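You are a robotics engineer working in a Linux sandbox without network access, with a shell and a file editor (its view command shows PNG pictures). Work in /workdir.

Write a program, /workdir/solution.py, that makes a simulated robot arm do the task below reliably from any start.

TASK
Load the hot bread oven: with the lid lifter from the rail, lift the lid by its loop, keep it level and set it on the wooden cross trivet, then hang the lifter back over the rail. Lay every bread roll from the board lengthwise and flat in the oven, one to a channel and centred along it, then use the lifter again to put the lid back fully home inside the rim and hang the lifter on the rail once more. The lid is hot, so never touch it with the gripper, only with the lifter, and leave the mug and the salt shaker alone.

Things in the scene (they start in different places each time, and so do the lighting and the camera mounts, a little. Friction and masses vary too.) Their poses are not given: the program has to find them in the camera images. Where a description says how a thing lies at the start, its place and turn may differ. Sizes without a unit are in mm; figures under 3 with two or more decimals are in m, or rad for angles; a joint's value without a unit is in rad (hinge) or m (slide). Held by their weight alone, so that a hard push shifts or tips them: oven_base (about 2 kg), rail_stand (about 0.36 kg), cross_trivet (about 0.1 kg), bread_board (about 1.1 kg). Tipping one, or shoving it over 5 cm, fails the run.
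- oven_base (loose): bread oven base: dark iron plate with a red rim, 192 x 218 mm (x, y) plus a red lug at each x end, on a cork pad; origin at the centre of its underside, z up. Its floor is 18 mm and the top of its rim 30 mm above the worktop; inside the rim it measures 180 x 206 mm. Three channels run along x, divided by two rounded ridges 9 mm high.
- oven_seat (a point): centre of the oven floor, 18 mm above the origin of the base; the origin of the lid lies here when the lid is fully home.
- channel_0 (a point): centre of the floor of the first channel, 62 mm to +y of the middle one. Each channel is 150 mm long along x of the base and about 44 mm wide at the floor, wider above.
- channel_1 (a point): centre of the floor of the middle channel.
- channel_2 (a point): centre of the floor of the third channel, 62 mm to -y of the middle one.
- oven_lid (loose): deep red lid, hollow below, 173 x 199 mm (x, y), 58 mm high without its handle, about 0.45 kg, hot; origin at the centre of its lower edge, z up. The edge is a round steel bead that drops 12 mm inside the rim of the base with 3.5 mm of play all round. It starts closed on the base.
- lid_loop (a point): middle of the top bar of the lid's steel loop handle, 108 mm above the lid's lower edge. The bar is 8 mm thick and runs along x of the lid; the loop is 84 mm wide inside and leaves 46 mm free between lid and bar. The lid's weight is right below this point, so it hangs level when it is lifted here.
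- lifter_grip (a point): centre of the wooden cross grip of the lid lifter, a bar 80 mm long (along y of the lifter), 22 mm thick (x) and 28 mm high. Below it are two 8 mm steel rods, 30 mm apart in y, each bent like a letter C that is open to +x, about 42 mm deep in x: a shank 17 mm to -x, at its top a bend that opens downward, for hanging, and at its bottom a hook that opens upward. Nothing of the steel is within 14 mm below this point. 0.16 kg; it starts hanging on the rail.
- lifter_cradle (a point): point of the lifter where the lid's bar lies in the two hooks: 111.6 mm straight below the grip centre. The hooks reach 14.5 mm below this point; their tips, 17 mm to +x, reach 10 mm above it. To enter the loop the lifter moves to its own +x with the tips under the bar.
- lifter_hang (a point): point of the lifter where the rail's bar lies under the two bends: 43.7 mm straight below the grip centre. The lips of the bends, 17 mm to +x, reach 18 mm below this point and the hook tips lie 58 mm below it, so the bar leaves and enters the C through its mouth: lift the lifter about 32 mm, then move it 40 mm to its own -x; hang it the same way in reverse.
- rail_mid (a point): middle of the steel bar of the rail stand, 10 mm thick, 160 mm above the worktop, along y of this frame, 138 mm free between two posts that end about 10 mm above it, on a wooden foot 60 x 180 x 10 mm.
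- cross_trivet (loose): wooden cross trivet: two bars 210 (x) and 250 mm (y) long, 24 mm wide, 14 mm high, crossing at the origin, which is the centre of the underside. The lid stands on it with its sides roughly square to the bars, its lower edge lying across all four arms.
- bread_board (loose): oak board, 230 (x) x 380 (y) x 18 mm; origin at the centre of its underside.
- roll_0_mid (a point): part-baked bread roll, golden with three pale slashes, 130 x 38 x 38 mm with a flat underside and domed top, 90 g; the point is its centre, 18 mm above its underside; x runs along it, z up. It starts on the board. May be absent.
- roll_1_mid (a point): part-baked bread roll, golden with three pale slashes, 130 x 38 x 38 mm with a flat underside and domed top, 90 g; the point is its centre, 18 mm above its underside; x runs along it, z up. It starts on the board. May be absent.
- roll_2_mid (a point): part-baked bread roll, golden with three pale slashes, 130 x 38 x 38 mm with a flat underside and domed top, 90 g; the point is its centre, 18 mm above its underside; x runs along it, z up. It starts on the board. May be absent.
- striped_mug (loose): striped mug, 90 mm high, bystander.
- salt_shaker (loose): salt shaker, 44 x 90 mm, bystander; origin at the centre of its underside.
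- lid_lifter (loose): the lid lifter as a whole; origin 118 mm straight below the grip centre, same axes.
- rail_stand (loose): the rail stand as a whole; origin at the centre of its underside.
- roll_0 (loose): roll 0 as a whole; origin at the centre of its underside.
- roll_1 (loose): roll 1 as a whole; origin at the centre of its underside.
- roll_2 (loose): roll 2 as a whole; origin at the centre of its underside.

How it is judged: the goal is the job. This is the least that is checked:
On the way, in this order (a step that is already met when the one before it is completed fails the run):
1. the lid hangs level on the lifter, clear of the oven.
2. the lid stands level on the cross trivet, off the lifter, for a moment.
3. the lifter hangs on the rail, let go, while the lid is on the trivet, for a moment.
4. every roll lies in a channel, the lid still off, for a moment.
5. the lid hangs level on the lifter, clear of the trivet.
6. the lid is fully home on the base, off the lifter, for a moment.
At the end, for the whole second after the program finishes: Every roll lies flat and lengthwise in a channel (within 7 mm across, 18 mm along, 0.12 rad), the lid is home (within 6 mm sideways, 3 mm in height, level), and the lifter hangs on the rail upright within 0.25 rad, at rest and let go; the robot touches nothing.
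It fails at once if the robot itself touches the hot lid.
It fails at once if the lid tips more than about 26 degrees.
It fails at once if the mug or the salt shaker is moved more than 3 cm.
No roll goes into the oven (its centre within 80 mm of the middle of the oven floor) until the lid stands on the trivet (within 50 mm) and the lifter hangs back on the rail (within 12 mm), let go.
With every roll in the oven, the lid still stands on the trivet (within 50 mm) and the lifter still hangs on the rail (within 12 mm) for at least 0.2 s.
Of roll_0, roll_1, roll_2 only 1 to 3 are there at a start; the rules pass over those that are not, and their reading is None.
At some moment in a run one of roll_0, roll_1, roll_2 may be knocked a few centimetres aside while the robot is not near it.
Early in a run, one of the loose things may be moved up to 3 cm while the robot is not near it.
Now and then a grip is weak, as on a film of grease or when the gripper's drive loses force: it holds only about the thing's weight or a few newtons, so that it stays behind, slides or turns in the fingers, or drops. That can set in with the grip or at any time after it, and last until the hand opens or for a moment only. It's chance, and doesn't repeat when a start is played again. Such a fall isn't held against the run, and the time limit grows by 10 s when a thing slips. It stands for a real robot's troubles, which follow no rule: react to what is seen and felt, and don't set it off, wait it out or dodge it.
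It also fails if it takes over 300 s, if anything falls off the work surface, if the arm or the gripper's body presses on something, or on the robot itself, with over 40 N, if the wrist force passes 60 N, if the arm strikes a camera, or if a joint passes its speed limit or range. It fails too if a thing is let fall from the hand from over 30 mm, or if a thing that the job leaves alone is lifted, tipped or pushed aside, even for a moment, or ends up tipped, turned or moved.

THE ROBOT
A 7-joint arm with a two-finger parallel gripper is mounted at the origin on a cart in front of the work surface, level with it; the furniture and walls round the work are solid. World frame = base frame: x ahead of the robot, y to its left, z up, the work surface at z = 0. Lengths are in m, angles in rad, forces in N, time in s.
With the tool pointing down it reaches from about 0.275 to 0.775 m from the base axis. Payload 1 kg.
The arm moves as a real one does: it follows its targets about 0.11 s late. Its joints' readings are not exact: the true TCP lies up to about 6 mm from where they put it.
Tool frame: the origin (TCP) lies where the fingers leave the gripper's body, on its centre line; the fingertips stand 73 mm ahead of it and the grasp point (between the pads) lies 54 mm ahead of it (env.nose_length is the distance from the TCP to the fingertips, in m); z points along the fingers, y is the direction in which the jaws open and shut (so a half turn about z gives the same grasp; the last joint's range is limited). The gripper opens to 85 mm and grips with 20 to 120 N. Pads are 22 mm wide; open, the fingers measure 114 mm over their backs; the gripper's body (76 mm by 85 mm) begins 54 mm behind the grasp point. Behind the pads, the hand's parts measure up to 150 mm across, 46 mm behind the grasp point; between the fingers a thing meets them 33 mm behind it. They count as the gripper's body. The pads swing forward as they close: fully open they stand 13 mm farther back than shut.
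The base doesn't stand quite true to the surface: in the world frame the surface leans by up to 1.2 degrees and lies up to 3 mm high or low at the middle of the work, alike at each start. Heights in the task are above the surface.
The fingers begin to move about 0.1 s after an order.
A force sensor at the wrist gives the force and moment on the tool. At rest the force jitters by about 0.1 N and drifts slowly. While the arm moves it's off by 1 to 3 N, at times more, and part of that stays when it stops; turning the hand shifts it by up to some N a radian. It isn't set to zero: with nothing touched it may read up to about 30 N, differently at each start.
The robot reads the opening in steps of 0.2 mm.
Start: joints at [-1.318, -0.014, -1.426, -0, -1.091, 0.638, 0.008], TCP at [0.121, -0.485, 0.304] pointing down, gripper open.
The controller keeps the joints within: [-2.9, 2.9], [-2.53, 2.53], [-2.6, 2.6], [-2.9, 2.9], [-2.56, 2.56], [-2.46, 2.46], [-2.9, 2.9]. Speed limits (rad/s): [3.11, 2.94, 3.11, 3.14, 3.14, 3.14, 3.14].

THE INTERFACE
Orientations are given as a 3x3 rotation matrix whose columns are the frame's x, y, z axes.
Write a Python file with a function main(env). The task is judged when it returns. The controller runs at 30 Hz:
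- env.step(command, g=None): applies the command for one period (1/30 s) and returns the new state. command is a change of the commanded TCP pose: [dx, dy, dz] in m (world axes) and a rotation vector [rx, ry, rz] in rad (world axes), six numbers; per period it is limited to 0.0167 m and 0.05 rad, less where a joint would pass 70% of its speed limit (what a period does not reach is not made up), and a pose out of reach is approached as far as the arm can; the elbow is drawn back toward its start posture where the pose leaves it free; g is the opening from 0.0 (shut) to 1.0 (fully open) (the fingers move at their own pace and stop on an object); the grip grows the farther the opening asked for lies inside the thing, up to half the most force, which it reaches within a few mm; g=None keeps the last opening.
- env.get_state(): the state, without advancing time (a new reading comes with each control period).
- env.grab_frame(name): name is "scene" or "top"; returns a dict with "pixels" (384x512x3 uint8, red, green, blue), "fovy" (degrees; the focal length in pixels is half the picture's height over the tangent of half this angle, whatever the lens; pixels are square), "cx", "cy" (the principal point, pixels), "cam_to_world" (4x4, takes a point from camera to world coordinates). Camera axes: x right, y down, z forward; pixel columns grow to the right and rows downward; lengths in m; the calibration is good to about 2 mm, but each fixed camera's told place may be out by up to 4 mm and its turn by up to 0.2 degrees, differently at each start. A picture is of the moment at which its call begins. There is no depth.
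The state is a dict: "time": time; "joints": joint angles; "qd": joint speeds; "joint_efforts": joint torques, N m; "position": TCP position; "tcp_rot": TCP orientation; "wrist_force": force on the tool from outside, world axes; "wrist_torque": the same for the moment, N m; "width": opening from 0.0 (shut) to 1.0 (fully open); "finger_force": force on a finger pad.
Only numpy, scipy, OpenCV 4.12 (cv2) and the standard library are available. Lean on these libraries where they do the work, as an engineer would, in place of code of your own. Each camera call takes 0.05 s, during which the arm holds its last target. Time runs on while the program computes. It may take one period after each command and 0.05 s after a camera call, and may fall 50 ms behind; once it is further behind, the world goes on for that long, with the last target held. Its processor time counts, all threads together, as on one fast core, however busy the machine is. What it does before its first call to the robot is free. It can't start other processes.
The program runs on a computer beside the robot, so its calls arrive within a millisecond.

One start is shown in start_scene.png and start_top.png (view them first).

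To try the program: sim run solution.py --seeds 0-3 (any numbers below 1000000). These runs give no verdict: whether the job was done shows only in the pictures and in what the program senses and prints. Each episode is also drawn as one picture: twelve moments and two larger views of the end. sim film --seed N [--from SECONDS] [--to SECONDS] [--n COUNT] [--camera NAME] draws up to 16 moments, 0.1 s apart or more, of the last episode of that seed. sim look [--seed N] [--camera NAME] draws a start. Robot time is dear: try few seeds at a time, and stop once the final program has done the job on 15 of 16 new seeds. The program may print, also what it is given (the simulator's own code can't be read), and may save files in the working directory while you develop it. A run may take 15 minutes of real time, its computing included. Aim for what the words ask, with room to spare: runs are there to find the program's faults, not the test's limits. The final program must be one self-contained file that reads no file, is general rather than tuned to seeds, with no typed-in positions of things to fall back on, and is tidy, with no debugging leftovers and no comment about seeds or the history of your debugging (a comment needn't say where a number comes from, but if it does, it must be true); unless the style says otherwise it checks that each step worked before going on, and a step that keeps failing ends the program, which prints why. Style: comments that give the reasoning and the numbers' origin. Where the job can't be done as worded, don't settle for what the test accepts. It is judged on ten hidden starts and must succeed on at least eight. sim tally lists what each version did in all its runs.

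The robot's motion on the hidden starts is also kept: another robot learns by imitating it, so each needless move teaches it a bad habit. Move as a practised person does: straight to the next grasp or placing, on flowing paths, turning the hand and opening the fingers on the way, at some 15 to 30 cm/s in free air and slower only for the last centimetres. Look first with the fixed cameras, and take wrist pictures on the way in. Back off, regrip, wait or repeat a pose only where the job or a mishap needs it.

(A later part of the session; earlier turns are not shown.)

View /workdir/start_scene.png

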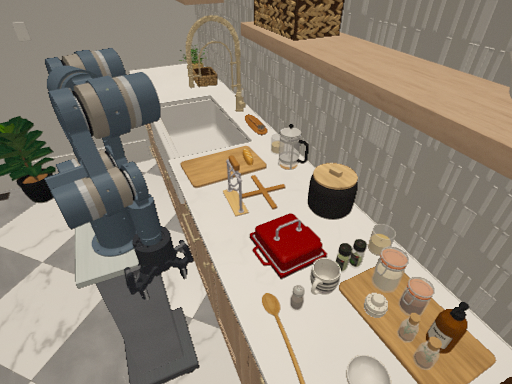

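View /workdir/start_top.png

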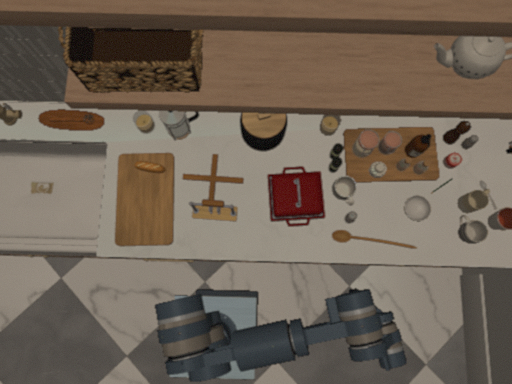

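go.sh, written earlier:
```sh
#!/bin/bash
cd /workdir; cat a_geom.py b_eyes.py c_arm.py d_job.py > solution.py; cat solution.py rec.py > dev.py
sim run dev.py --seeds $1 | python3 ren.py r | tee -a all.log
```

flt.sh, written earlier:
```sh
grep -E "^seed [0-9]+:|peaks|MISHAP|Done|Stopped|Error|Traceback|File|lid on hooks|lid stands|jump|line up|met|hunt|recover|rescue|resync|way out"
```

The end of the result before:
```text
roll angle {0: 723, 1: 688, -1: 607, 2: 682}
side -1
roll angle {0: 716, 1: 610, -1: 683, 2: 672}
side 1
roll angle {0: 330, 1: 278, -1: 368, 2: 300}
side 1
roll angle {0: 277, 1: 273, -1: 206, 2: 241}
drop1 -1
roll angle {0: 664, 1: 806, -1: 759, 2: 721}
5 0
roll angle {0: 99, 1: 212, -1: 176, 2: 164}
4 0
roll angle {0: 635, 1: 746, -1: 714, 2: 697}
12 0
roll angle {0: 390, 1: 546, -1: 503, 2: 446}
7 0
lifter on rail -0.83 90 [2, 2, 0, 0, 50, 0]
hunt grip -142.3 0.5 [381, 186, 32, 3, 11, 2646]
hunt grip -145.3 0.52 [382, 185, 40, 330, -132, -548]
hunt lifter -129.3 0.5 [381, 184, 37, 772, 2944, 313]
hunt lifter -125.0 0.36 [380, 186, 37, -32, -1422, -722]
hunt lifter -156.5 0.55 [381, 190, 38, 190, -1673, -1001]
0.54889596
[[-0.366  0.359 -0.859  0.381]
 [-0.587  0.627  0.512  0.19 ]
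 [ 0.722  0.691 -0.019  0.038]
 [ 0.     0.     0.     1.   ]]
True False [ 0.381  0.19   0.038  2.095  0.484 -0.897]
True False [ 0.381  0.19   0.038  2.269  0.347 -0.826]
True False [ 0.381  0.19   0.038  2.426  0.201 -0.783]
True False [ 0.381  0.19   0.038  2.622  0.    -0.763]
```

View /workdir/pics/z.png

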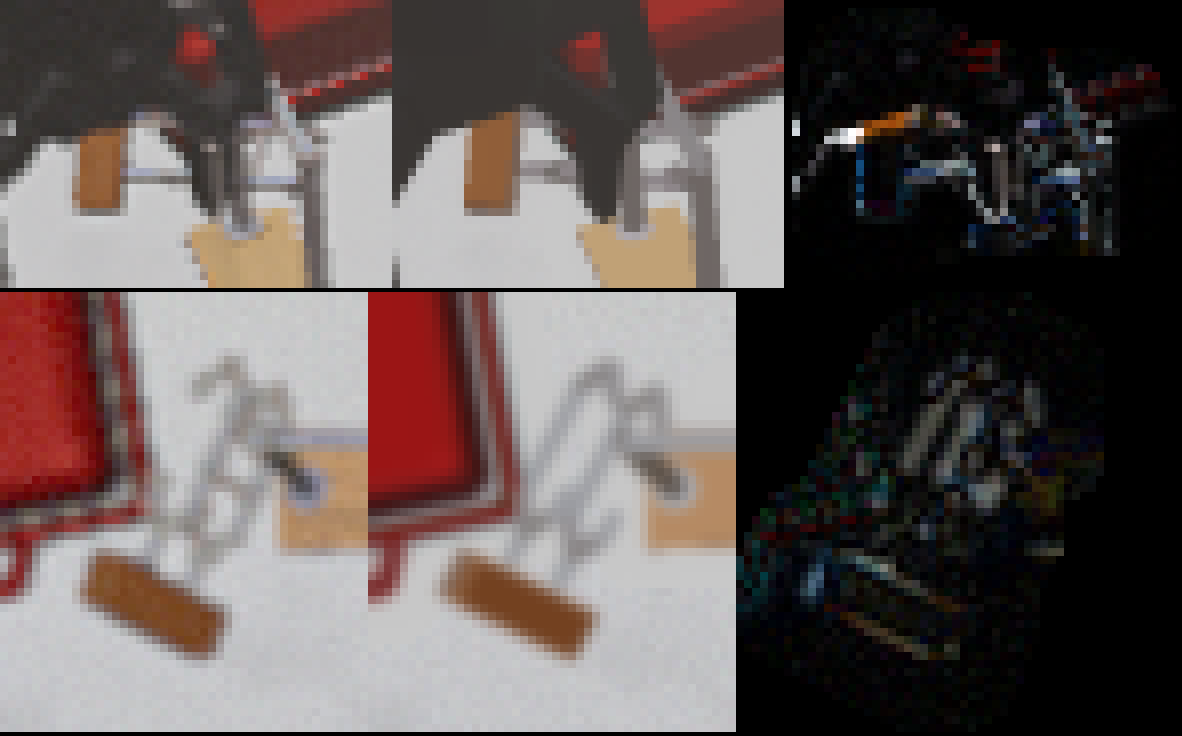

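```bash
cd /workdir; cat a_geom.py b_eyes.py
```

```bash
cd /workdir; cat c_arm.py; cat go.sh flt.sh rec.py ind.py
```

```bash
cd /workdir; cat d_job.py
```

```text
import time
from collections import deque

import cv2
import numpy as np
from numpy.linalg import inv, norm
from scipy import fft, ndimage
from scipy.optimize import least_squares
from scipy.spatial.transform import Rotation

cv2.setNumThreads(1)    # threads are charged together, so more of them gain nothing

# ---------------------------------------------------------------------------- geometry

MM = 1e-3
UP = np.array([0.0, 0.0, 1.0])


def pose(xyz=(0, 0, 0), yaw=0.0, rotvec=None):
    T = np.eye(4)
    T[:3, :3] = cv2.Rodrigues(np.array((0, 0, yaw) if rotvec is None else rotvec, float))[0]
    T[:3, 3] = xyz
    return T


def apply(T, points):
    return np.asarray(points) @ T[:3, :3].T + T[:3, 3]


def wrap(angle, period=2 * np.pi):
    return (angle + period / 2) % period - period / 2


def yaw_of(T):
    return np.arctan2(T[1, 0], T[0, 0])


def tilt_of(T):
    return np.arccos(np.clip(T[2, 2], -1, 1))


def pitched(angle):
    return pose(rotvec=(0, angle, 0))


def above(T, height):
    return pose(height * UP) @ T


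def flat(T, z):
    """The level pose at height z with T's place and heading."""
    return pose((*T[:2, 3], z), yaw_of(T))


def lattice(step, *reaches):
    """Offsets on a grid that reaches so far each way along each axis; zero is the middle one."""
    axes = [np.arange(-round(r / step), round(r / step) + 1) * step for r in reaches]
    return np.stack(np.meshgrid(*axes, indexing="ij"), -1).reshape(-1, len(axes))


# The program works in a frame that lies in the worktop. The worktop's lean is alike at each
# start, so it was measured once, in two ways, because the joint readings have an error of
# their own: by triangulation with both cameras, and by touching it with the fingertips.
WORKTOP_SEEN = pose((0, 0, -0.0052), rotvec=(0.0100, -0.0128, 0))
WORKTOP_FELT = pose((0, 0, -0.0003), rotvec=(0.0075, -0.0128, 0))

# Dimensions from the task's description.
SEAT_Z, RIM_Z, TRIVET_Z, BOARD_Z, RAIL_Z = 0.018, 0.030, 0.014, 0.018, 0.160
LID_HEIGHT, LOOP_Z = 0.058, 0.108
ROLL_HEIGHT, CHANNEL_PITCH = 0.038, 0.062
# The lifter's frame here has its origin at the grip centre; these are depths below it.
HANG, CRADLE, HOOK_BOTTOM = 0.0437, 0.1116, 0.1261

# ---------------------------------------------------------------------------- shapes

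# Rough colours as shares of the worktop's; each picture refines them.
MATERIALS = {"red": (.8, .14, .14), "rim": (.8, .14, .14), "iron": (.2, .2, .2), "steel": (.8, .8, .8),
             "teak": (.72, .45, .25), "grip": (.62, .4, .22), "beech": (.95, .75, .5),
             "oak": (.85, .65, .4), "crust": (1.05, .72, .3), "slash": (1.1, .95, .65),
             "hand": (.15, .15, .15), "arm": (.3, .38, .45)}


class Shape:
    """Flat convex faces and round rods, entered in mm, for drawing a thing."""

    def __init__(self):
        self.parts = []

    def face(self, material, corners):
        self.parts.append((material, np.array(corners) * MM, 0.0))
        return self

    def rod(self, material, radius, *points):
        self.parts += [(material, np.array(ends) * MM, radius * MM) for ends in zip(points, points[1:])]
        return self

    def loft(self, material, *rings, cap=True):
        """The skin over anticlockwise rings, listed from the bottom up."""
        for a, b in zip(rings, rings[1:]):
            for i in range(len(a)):
                self.face(material, [a[i - 1], a[i], b[i], b[i - 1]])
        return self.face(material, rings[-1]) if cap else self

    def solid(self, material, *rings):
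        return self.face(material, rings[0][::-1]).loft(material, *rings)

    def done(self, shift=(0, 0, 0)):
        materials, corners, radii = zip(*self.parts)
        corners = [c + np.multiply(shift, MM) for c in corners]
        ends = np.cumsum([len(c) for c in corners])
        self.spans = [slice(e - len(c), e) for e, c in zip(ends, corners)]
        self.points = np.vstack(corners)
        self.material = [list(MATERIALS).index(m) for m in materials]
        self.radius = np.array(radii)
        self.centre = np.array([c.mean(0) for c in corners])
        first, second, last = (np.array([c[i] for c in corners]) for i in (0, 1, -1))
        axis = np.where(self.radius[:, None] > 0, second - first, np.cross(second - first, last - first))
        self.axis = axis / norm(axis, axis=1, keepdims=True)    # a rod's direction, a face's normal
        return self


def rect(sx, sy, z, cut=0.0, y=0.0):
    a, b = sx / 2, sy / 2
    half = np.array([(a, cut - b), (a, b - cut), (a - cut, b), (cut - a, b)] if cut else [(a, -b), (a, b)])
    return np.array([(u, v + y, z) for u, v in (*half, *-half)])


def disc(radius, z, x=0.0, y=0.0):
    a = np.arange(12) * np.pi / 6
    return np.c_[x + radius * np.cos(a), y + radius * np.sin(a), np.full(12, z)]


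# Sizes follow the description; what it leaves out (lugs, bevels, flanges) was fitted to
# pictures. Outlines are about 2 mm undersize, which makes up for the drawing's border pixels,
# and start 6 mm up, because in the pictures the worktop hides the lowest 6 mm of everything.

def base_shape():
    s = Shape().loft("iron", rect(190, 216, 10), rect(190, 216, 15), cap=False).face("iron", rect(180, 206, 18))
    s.loft("rim", rect(190, 216, 15), rect(190, 216, 28), rect(180, 206, 28), rect(180, 206, 18), cap=False)
    for k in (-1, 1):
        s.rod("rim", 5, (98 * k, -43, 22), (116 * k, -36, 22), (116 * k, 36, 22), (98 * k, 43, 22))
    return s.done()


def lid_shape():
    bead = rect(161, 187, 6)
    s = Shape().rod("steel", 6, *bead, bead[0])
    s.loft("red", *[rect(164 - less, 189 - less, z, 8) for less, z in ((0, 8), (0, 12), (0, 42), (7, 55), (23, 60))])
    s.rod("steel", 4, (-46, 0, 60), (-46, 0, 102), (-36, 0, 110), (36, 0, 110), (46, 0, 102), (46, 0, 60))
    return s.face("steel", disc(10, 61, x=-46)).face("steel", disc(10, 61, x=46)).done()


def rail_shape():
    s = Shape().loft("beech", rect(58, 178, 6), rect(58, 178, 10))
    for y in (-75, 75):
        s.face("steel", disc(11, 12, y=y)).rod("steel", 6, *[(0, y, z) for z in (17, 70, 120, 165)])
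    return s.rod("steel", 5, (0, -75, 160), (0, 75, 160)).done()


def lifter_shape(rods=(-15, 15)):
    s = Shape().solid("grip", rect(20, 78, -12, 4), rect(20, 78, 12, 4))
    for y in rods:
        s.rod("steel", 4, (0, y, -18), (0, y, -33), (17, y, -46), (17, y, -58))
        s.rod("steel", 4, (0, y, -33), (-17, y, -46), (-17, y, -108), (0, y, -122), (17, y, -107))
    return s.done()


def trivet_shape():
    s = Shape()
    for size in ((208, 22), (22, 248)):
        s.loft("teak", rect(*size, 6), rect(*size, 14))
    return s.done()


def board_shape():
    return Shape().loft("oak", rect(228, 378, 6, 12), rect(228, 378, 18, 12)).done()


def roll_shape():
    a = (np.arange(12) + 0.5) * np.pi / 6
    x, y = (np.sign(v) * np.abs(v) ** 0.63 for v in (np.cos(a), np.sin(a)))     # a squarish oval
    slices = ((61, 16, 3), (62.5, 19, 19.5), (56.5, 17, 29.5), (45, 12.5, 36))
    s = Shape().solid("crust", *[np.c_[sx * x, sy * y, np.full(12, z)] for sx, sy, z in slices])
    for middle in (-30, 0, 30):
        s.rod("slash", 2.5, (middle - 13, -7.5, 38), (middle + 13, 7.5, 38))
    return s.done()


def pad_root(width):
    """How far ahead of the TCP the fingers' links end: they are 57.5 mm long and swing forward as they close."""
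    return np.sqrt(0.0575 ** 2 - (width / 2 - 0.0055) ** 2) - 0.029


def hand_shape(width):
    """The gripper in the tool frame, opened to `width`."""
    y, z = width / 2 / MM, pad_root(width) / MM
    swing = np.arcsin(37 / 57.5) - np.arcsin((y - 5.5) / 57.5) - 0.12
    s = Shape().solid("hand", disc(37, -98), disc(37, -57)).rod("arm", 27, (0, 0, -123), (0, 0, -158))
    s.solid("hand", rect(46, 69, -57, 8), rect(22, 69, -50, 4), rect(22, 49, -9, 4))
    for k in (-1, 1):
        s.solid("hand", rect(22, 19, -29, y=13 * k), rect(22, 19, z + 4, y=(y + 9) * k))
        s.solid("hand", rect(22, 24, z - 4, y=(y + 16) * k), rect(18, 13, z + 12, y=(y + 7) * k),
                rect(18, 6, z + 44, y=(y + 3.5) * k))
        knuckle = (30.6 + 33 * np.cos(swing)) * k, -35 + 33 * np.sin(swing)
        for x in (-4, 4):
            s.rod("hand", 8, (x, 30 * k, -35), (x, *knuckle), (x, (y + 26) * k, z - 6.5))
    return s.done((0, 0, -2.5))


ROLLS = ("roll0", "roll1", "roll2")
SHAPES = {"base": base_shape(), "lid": lid_shape(), "rail": rail_shape(), "lifter": lifter_shape(),
          "grip": lifter_shape(rods=()), "trivet": trivet_shape(), "board": board_shape(),
          **dict.fromkeys(ROLLS, roll_shape())}


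def arm_capsules(joints, tool):
    """(end, end, radius) of the links that can hide things. Link lengths were fitted to logged
    joint angles, the radii to pictures."""
    out = np.array([np.cos(joints[0]), np.sin(joints[0]), 0])
    left = np.cross(UP, out)
    upper, fore = joints[1], joints[1] - joints[2]
    elbow = 0.289 * UP + 0.292 * (np.sin(upper) * out + np.cos(upper) * UP)
    along = np.sin(fore) * out + np.cos(fore) * UP
    wrist = elbow + 0.431 * along
    axle = Rotation.from_rotvec(joints[3] * along).apply(left)
    flange, knuckle = apply(tool, [(0, 0, -0.14), (0, 0, -0.24)])
    return [(elbow, elbow + 0.12 * left, 0.08), (elbow + 0.02 * left, elbow + 0.26 * along + 0.02 * left, 0.06),
            (elbow + 0.02 * left, wrist + 0.02 * axle, 0.04), (wrist - 0.03 * axle, wrist + 0.06 * axle, 0.066),
            (wrist - 0.05 * axle, knuckle - 0.05 * axle, 0.046), (knuckle, knuckle - 0.09 * axle, 0.048),
            (knuckle, flange, 0.032)]


# ---------------------------------------------------------------------------- cameras

# A pixel covers about 4 mm, more than the lid's play, so poses are found by drawing the known
# shapes and moving them until the drawing matches the picture. That uses every edge pixel and
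# is good to a fraction of one.
SUB = 4                     # drawings are supersampled this many times
MISMATCH = 0.25             # a colour difference (worktop = 1) beyond this counts less and less

# A plan of the worktop, for finding things when there is no good guess.
CELL = 0.008
GRID = np.dstack(np.meshgrid(0.12 + np.arange(96) * CELL, np.arange(-90, 90) * CELL, indexing="ij"))
IN_REACH = (norm(GRID, axis=2) < 0.80) & (GRID[..., 0] > 0.275)
YAWS = np.arange(-18, 18) * np.pi / 36


def footprint(*rects, border=0.02):
    """Matched filters, one per yaw, that score a filled outline with an empty border."""
    x, y = np.meshgrid(*[fft.fftfreq(n) * n * CELL for n in GRID.shape[:2]], indexing="ij")
    filters = []
    for yaw in YAWS:
        u, v = np.abs(x * np.cos(yaw) + y * np.sin(yaw)), np.abs(y * np.cos(yaw) - x * np.sin(yaw))
        d = np.min([np.maximum(u - sx / 2, v - sy / 2) for sx, sy in rects], 0)
        inside = np.clip(0.5 - d / CELL, 0, 1)
        ring = np.clip(1 - np.abs((2 * d - CELL) / border - 1), 0, 1)
        filters.append(inside / inside.sum() - ring / ring.sum())
    return fft.rfft2(np.array(filters, np.float32))


FOOTPRINTS = {"base": footprint((0.186, 0.212), (0.24, 0.07)), "board": footprint((0.23, 0.38)),
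              "trivet": footprint((0.21, 0.024), (0.024, 0.25)), "rail": footprint((0.06, 0.18)),
              "roll": footprint((0.12, 0.034))}


def best_match(plan, kind, where):
    """Score (1 is perfect) and pose of the best place for a footprint in a plan of 0..1 values."""
    scores = fft.irfft2(FOOTPRINTS[kind] * fft.rfft2(plan.astype(np.float32))) * where
    k, i, j = np.unravel_index(scores.argmax(), scores.shape)
    return scores[k, i, j], pose((*GRID[i, j], 0), YAWS[k])


def redness(rgb):
    r, g, b = np.moveaxis(rgb, -1, 0)
    return np.clip(6 * (r - 1.5 * g) / (r + 0.1), 0, 1) * (g < 1.25 * b + 0.03)


def brownness(rgb):
    _, g, b = np.moveaxis(rgb, -1, 0)
    return np.clip(8 * ((g - b) / (g + 0.1) - 0.06), 0, 1)


class Camera:
    def __init__(self, frame, softness):
        self.told = self.pose = inv(WORKTOP_SEEN) @ np.asarray(frame["cam_to_world"])
        self.focal = frame["pixels"].shape[0] / 2 / np.tan(np.radians(frame["fovy"]) / 2)
        self.centre = np.array([frame["cx"], frame["cy"]])
        self.softness = softness    # the blur of its pictures, in pixels
        # The worktop is the palest and largest thing in reach: it sets the white balance.
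        flat = self.plan(frame["pixels"], 0)[IN_REACH].astype(np.float32)
        self.white = np.median(flat[flat.min(1) > np.median(flat.min(1))], 0)
        # A material's colour is linear in the face's normal: upward colour + 3 gradients.
        self.colours = np.array([[c, (0, 0, 0), (0, 0, 0), np.multiply(c, 0.45)]
                                 for c in MATERIALS.values()], np.float32).reshape(-1, 3)
        self.backdrop = np.ones(frame["pixels"].shape, np.float32)

    def project(self, points):
        p = (points - self.pose[:3, 3]) @ self.pose[:3, :3]
        return p[..., :2] / p[..., 2:] * self.focal + self.centre, p[..., 2]

    def at_height(self, uv, z):
        rays = np.c_[(uv - self.centre) / self.focal, np.ones(len(uv))] @ self.pose[:3, :3].T
        return self.pose[:3, 3] + rays * ((z - self.pose[2, 3]) / rays[:, 2])[:, None]

    def plan(self, image, z):
        uv, _ = self.project(np.dstack([GRID, np.full(GRID.shape[:2], z)]))
        return cv2.remap(image, uv.astype(np.float32), None, cv2.INTER_LINEAR)


class View:
    """One picture, with the tool's pose at that moment and the pixels that the arm hides."""

    def __init__(self, cam, frame, tool, state):
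        self.cam, self.tool = cam, tool
        self.image = frame["pixels"] / cam.white
        self.hand = hand_shape(np.clip(state["width"], 0, 1) * 0.085)
        hidden = np.zeros(self.image.shape[:2], np.uint8)
        for a, b, radius in arm_capsules(state["joints"], tool):
            uv, depth = cam.project(np.array([a, b]))
            cv2.line(hidden, *uv.round().astype(int).tolist(), 1, int(2 * radius * cam.focal / depth.min()))
        self.clear = hidden == 0


class Patch:
    """The part of a view round the things being fitted (`own`), and drawings of it.
    Things are (shape, pose) pairs."""

    def __init__(self, view, own, others, margin):
        self.cam, self.colours = view.cam, view.cam.colours
        uv = np.vstack([self.cam.project(apply(T, shape.points))[0] for shape, T in own])
        limit = np.array(view.image.shape[1::-1])
        self.corner = np.clip(uv.min(0).astype(int) - margin - 2, 0, limit - 8)
        end = np.clip(uv.max(0).astype(int) + margin + 4, self.corner + 8, limit)
        self.size = (end - self.corner).tolist()
        self.box = np.s_[self.corner[1]:end[1], self.corner[0]:end[0]]
        self.image, self.backdrop, self.clear = view.image[self.box], self.cam.backdrop[self.box], view.clear[self.box]
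        self.others = self.parts(others)
        self.covered = self.layer(self.parts(own))[..., 3] > 0
        self.used = self.clear & (cv2.distanceTransform((~self.covered).astype(np.uint8), cv2.DIST_L2, 3) <= margin)

    def parts(self, things):
< truncated lines 342-402 >
...f.colours = self.cam.colours.copy()
        for _ in range(3):
            weighted = A.T * trust(b - A @ self.colours[present])
            self.colours[present] = np.linalg.solve(weighted @ A + np.eye(len(present)),
                                                    weighted @ b + self.cam.colours[present])

    def shift_costs(self, own, shifts):
        """Change in squared error from drawing `own` at each pixel shift, all at once by correlation."""
        layer = self.layer(self.parts(own))
        colour, cover = layer[..., :3], layer[..., 3]
        unexplained = self.image - self.draw([])
        picture = np.dstack([(self.image ** 2 - unexplained ** 2).sum(2), -2 * self.image, np.ones_like(cover)])
        template = np.dstack([cover, colour, (colour ** 2).sum(2) / np.maximum(cover, 1e-3)])
        size = [fft.next_fast_len(n) for n in cover.shape]
        picture, template = (fft.rfft2(a, size, axes=(0, 1)) for a in (picture * self.clear[..., None], template))
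        costs = fft.irfft2((picture * template.conj()).sum(2), size)
        return ndimage.map_coordinates(costs, shifts.T[::-1], order=1, mode="grid-wrap")


def trust(error):
    return 1 / (1 + (error ** 2).sum(-1) / MISMATCH ** 2) ** 2


def misfit(error):
    squared = (error ** 2).sum(-1)
    return (squared / (squared + MISMATCH ** 2)).sum()


# Ways in which a thing may be out: standard deviations of x, y, z and of turns about them.
ON_WORKTOP = (0.02, 0.02, 0, 0, 0, 0.2)
ON_RAIL = (0, 0.02, 0, 0, 0.1, 0)
ANY_WAY = (0.01, 0.01, 0.01, 0.2, 0.2, 0.2)
SEEN = 0.3      # a fit's score: things that are there score 0.5 to 0.95, things that are not about 0 or less


class Eyes:
    """Keeps the pose of every thing up to date from the two fixed cameras."""

    def __init__(self, env, arm):
        self.env, self.arm = env, arm
        self.cams, self.views, self.sightings = {}, {}, 0
        self.at = {}        # name -> pose of a thing that stands free
        self.held = {}      # name -> pose in the tool frame of a thing that moves with the hand

    def look(self, *names):
        """Take new pictures, forgetting the old ones."""
        self.views = {}
        for name in names:
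            self.also(name)

    def also(self, name):
        self.arm.step()     # a fresh reading to go with the picture
        frame = self.env.grab_frame(name)
        if name not in self.cams:
            self.cams[name] = Camera(frame, {"scene": 0.35, "top": 0.75}[name])
        self.views[name] = View(self.cams[name], frame, self.arm.tool(), self.arm.state)

    def things(self, view):
        return {"hand": (view.hand, view.tool), **{n: (SHAPES[n], T) for n, T in self.at.items()},
                **{n: (SHAPES[n], view.tool @ T) for n, T in self.held.items()}}

    def split(self, view, names):
        things = self.things(view)
        return [things.pop(n) for n in names], list(things.values())

    def move(self, names, change, view):
        """Apply a change of pose, as seen in `view`, to the named things."""
        for name in names:
            if name in self.held:
                self.held[name] = inv(view.tool) @ change @ view.tool @ self.held[name]
            else:
                self.at[name] = change @ self.at[name]

    def fit(self, names, spread, pivot=None, views=None, blurs=(1.2, 0.5), learn=False):
        """Fit the named things as one rigid body, by Gauss-Newton from coarse to fine. The freedoms
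        `spread` are in the first thing's frame, moved to `pivot`. Returns the change of pose in
        the first view and the share of the mismatch round the things that drawing them removes."""
        views = views or list(self.views.values())
        free = np.flatnonzero(spread)
        steps = np.array([2 * MM] * 3 + [0.03] * 3)[free]     # about half a pixel
        prior = np.diag(np.array(spread)[free] ** -2.0)
        pivot = np.eye(4) if pivot is None else pivot
        scenes = [self.split(view, names) for view in views]

        def change(own, x):
            full = np.zeros(6)
            full[free] = x
            frame = own[0][1] @ pivot
            return frame @ pose(full[:3], rotvec=full[3:]) @ inv(frame)

        def moved(own, x):
            self.arm.keep_moving()
            return [(shape, change(own, x) @ T) for shape, T in own]

        x = np.zeros(len(free))
        for blur in blurs:
            terms = []
            for view, (own, others) in zip(views, scenes):
                patch = Patch(view, moved(own, x), others, int(3 + 1.5 * blur))
                if (patch.used & patch.covered).sum() > 30:
                    patch.match_colours(moved(own, x))
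                    slopes = [(patch.error(moved(own, x - d), blur) - patch.error(moved(own, x + d), blur)).ravel()
                              / (2 * d.sum()) for d in np.diag(steps)]
                    terms.append((patch, own, np.transpose(slopes)))
            for _ in range(5):
                H, g = prior.copy(), -prior @ x
                for patch, own, J in terms:
                    error = patch.error(moved(own, x), blur)
                    weighted = J.T * np.repeat(trust(error), 3) / MISMATCH ** 2
                    H += weighted @ J
                    g += weighted @ error.ravel()
                dx = np.linalg.solve(H, g)
                x += dx
                if np.abs(dx / steps).max() < 0.08:
                    break
        with_it = without = 1.0
        for patch, own, _ in terms:
            if learn:
                patch.cam.colours = patch.colours
            patch.used &= patch.covered
            with_it += misfit(patch.error(moved(own, x), blur))
            without += misfit(patch.error([], blur))
        self.evidence=without
        return change(scenes[0][0], x), 1 - with_it / without if terms else np.nan

    def refine(self, names, spread, **options):
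        change, score = self.fit(names, spread, **options)
        self.move(names, change, (options.get("views") or list(self.views.values()))[0])
        return score

    def costs(self, names, offsets):
        """How much worse (or, below zero, better) the pictures are explained with the things at each offset."""
        costs = np.zeros(len(offsets))
        for view in self.views.values():
            self.arm.keep_moving()
            own, others = self.split(view, names)
            centre = apply(own[0][1], own[0][0].points.mean(0))
            shifts = view.cam.project(centre + offsets)[0] - view.cam.project(centre)[0]
            costs += Patch(view, own, others, int(np.abs(shifts).max())).shift_costs(own, shifts)
        return costs

    def search(self, names, offsets):
        """Jump to the best offset if it is clearly better than staying, since a fit only pulls in
        from a pixel or two. Returns whether it jumped."""
        costs = self.costs(names, offsets)
        best, stay = costs.argmin(), costs[len(costs) // 2]
        if costs[best] > min(1.15 * stay, 0) - 1:
            return False
        log("jump", names, offsets[best].round(3), round(costs[best], 1), round(stay, 1))
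        self.move(names, pose(offsets[best]), self.views["scene"])
        return True

    def follow(self, *names):
        """Find standing things again: they may have been pushed a few cm. One camera alone places
        them less well than two did, so it only overrules them if they have moved."""
        before = {name: self.at[name] for name in names}
        jumped = self.search(names, lattice(0.004, 0.048, 0.048, 0))
        score = self.refine(names, ON_WORKTOP, blurs=(2.0, 1.2, 0.5) if jumped else (0.7,))
        change = inv(before[names[0]]) @ self.at[names[0]]
        log("follow", names, list(self.views), round(score, 2), int(self.evidence), brief(change))
        moved = norm(change[:3, 3]) > 0.005 or abs(yaw_of(change)) > 0.05
        if not (score > SEEN and (moved or len(self.views) > 1)):
            self.at.update(before)
        return score

    def hunt(self, name, guesses, offsets, spread, tries=3):
        """Find a thing that has fallen: slide each guessed pose over the offsets, fit the most
        promising ones, and keep the best. Returns its score."""
        found = []
        for guess in guesses:
            self.at[name] = guess
            sunken = apply(guess, SHAPES[name].points)[:, 2].min() + offsets[:, 2] < -0.008
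            costs = np.where(sunken, np.inf, self.costs([name], offsets))
            found.append((costs.min(), pose(offsets[costs.argmin()]) @ guess))
        fitted = []
        for _, self.at[name] in sorted(found, key=lambda f: f[0])[:tries]:
            score = self.refine([name], spread, blurs=(1.5, 0.9, 0.5))
            fitted.append((self.costs([name], np.zeros((1, 3)))[0], score, self.at[name]))
            log("hunt", name, round(fitted[-1][0], 1), round(score, 2), brief(self.at[name]))
        _, score, self.at[name] = min(fitted, key=lambda f: f[0])
        return score

    def roll_angle(self, name):
        """How far a roll has rolled over about its length, in quarter turns, going by where its slashes
        and its flat side show. Its pose is kept as if it lay flat."""
        level, axis, misfits = self.at[name], pose(ROLL_HEIGHT / 2 * UP), {}
        for quarters in (0, 1, -1, 2):
            self.at[name] = level @ axis @ pose(rotvec=(quarters * np.pi / 2, 0, 0)) @ inv(axis)
            self.refine([name], (0.003, 0.003, 0.003, 0.2, 0.05, 0.05), pivot=axis, blurs=(0.8, 0.4))
            misfits[quarters] = 0
            for view in self.views.values():
                own, others = self.split(view, [name])
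                patch = Patch(view, [(SHAPES[name], level)], others, 2)
                misfits[quarters] += misfit(patch.error(own, 0.4))
        self.at[name] = level
        log("roll angle", {k: int(v) for k, v in misfits.items()})
        return min(misfits, key=misfits.get)

    def follow_lifter_on_rail(self):
        self.search(["lifter"], lattice(0.004, 0.048) * self.at["rail"][:3, 1])
        score = self.refine(["lifter"], ON_RAIL, pivot=pose((0, 0, -HANG)))
        log("lifter on rail", round(score, 2), int(self.evidence), brief(inv(self.at["rail"] @ pose((0, 0, RAIL_Z + HANG), np.pi)) @ self.at["lifter"]))
        return score

    def locate_hand(self):
        """Where the scene camera sees the hand, against where the joints put it. The hand's height
        is known from the joints, so one camera is enough for x and y."""
        view = self.views["scene"]
        level = inv(view.tool)
        level[:3, 3] = 0
        change, score = self.fit(["hand"], (0.01, 0.01, 0, 0, 0, 0), level, [view], (0.8,), learn=True)
        log("hand", (view.tool[:3,3]).round(3), "total", ((self.arm.offset+change[:3, 3])*1000).round(1), round(score,2))
        if score > 0.5:
            self.sightings += 1
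            self.arm.offset += change[:3, 3] / min(self.sightings, 3)
            for v in self.views.values():
                v.tool = change @ v.tool

    def spot(self):
        """Rough poses of the large things from the top picture, by colour and outline."""
        top = self.views["top"]
        brown, where = brownness(top.cam.plan(top.image, 0.012)), IN_REACH.copy()
        for name, keep_off in (("base", 0.12), ("board", 0.17), ("trivet", 0.10), ("rail", 0)):
            plan = redness(top.cam.plan(top.image, 0.04)) if name == "base" else brown
            score, self.at[name] = best_match(plan, name, where)
            if score < 0.35:
                raise Failure(f"the {name} is not to be seen")
            where &= norm(GRID - self.at[name][:2, 3], axis=2) > keep_off
        self.at["lid"] = self.at["base"] @ pose((0, 0, SEAT_Z))
        self.at["lifter"] = self.at["rail"] @ pose((0, 0, RAIL_Z + HANG), np.pi)

    def survey(self):
        """Exact poses from the first pictures. Each camera's told pose is a few mm out, so the things
        are fitted in each alone and the cameras are then corrected until they agree."""
        top, scene = self.views["top"], self.views["scene"]
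        self.refine(["rail"], ON_WORKTOP, views=[top], blurs=(1.5,))
        self.at["lifter"] = self.at["rail"] @ pose((0, 0, RAIL_Z + HANG), np.pi)
        self.follow_lifter_on_rail()
        groups = {("board",): BOARD_Z, ("trivet",): TRIVET_Z, ("base", "lid"): 0.05, ("rail", "lifter"): 0.06}
        heights, pixels = np.array(list(groups.values())), {}
        for view in (top, scene):
            pixels[view] = []
            for names, z in groups.items():
                self.refine(names, ON_WORKTOP, views=[view], blurs=(1.5, 0.5), learn=True)
                pixels[view].append(view.cam.project(apply(self.at[names[0]], (0, 0, z)))[0])

        def disagreement(d):
            for view, c in zip(pixels, d.reshape(2, 6)):
                view.cam.pose = view.cam.told @ pose(c[:3] * 0.002, rotvec=c[3:] * 0.0017)   # half the stated limits
            a, b = (view.cam.at_height(np.array(uv), heights) for view, uv in pixels.items())
            return np.r_[(a - b)[:, :2].ravel() / MM, d]

        self.agreement=disagreement(least_squares(disagreement, np.zeros(12), method="lm").x)
        for names, point in zip(groups, top.cam.at_height(np.array(pixels[top]), heights)):
            self.move(names, pose((*(point[:2] - self.at[names[0]][:2, 3]), 0)), top)
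        self.find_rolls()
        # What is left of the first pictures is the backdrop, against which all is drawn from now on.
        for view in (top, scene):
            view.cam.backdrop = np.where(view.clear[..., None], view.image, 1)
            for thing in self.things(view).values():
                self.arm.keep_moving()
                patch = Patch(view, [thing], [], 2)
                patch.backdrop[patch.used] = 1

    def find_rolls(self):
        """Rolls are what the bare board does not account for in the top picture."""
        top = self.views["top"]
        own, others = self.split(top, ["board"])
        patch, odd = Patch(top, own, others, 8), np.zeros(top.clear.shape, np.float32)
        difference = norm(patch.image - patch.draw(own), axis=2)
        odd[patch.box] = np.clip(difference / 0.1 - 0.8, 0, 1) * brownness(patch.image)     # the grain is below 0.08
        plan = top.cam.plan(odd, BOARD_Z + 0.027)

        def within(T, half):
            return (np.abs((GRID - T[:2, 3]) @ T[:2, :2]) < half).all(2)

        for name in ROLLS:
            self.arm.keep_moving()
            score, T = best_match(plan, "roll", within(self.at["board"], (0.105, 0.18)))
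            self.at[name] = above(T, BOARD_Z)
            if score < 0.3 or not self.refine([name], ON_WORKTOP) > SEEN:
                del self.at[name]
                break
            self.refine([name], ON_WORKTOP, blurs=(0.5,), learn=True)
            plan[within(T, (0.07, 0.022))] = 0


class Failure(Exception):
    """Ends the program; the message says why."""


class Mishap(Exception):
    """A step went wrong in a way that the program can take up."""
```

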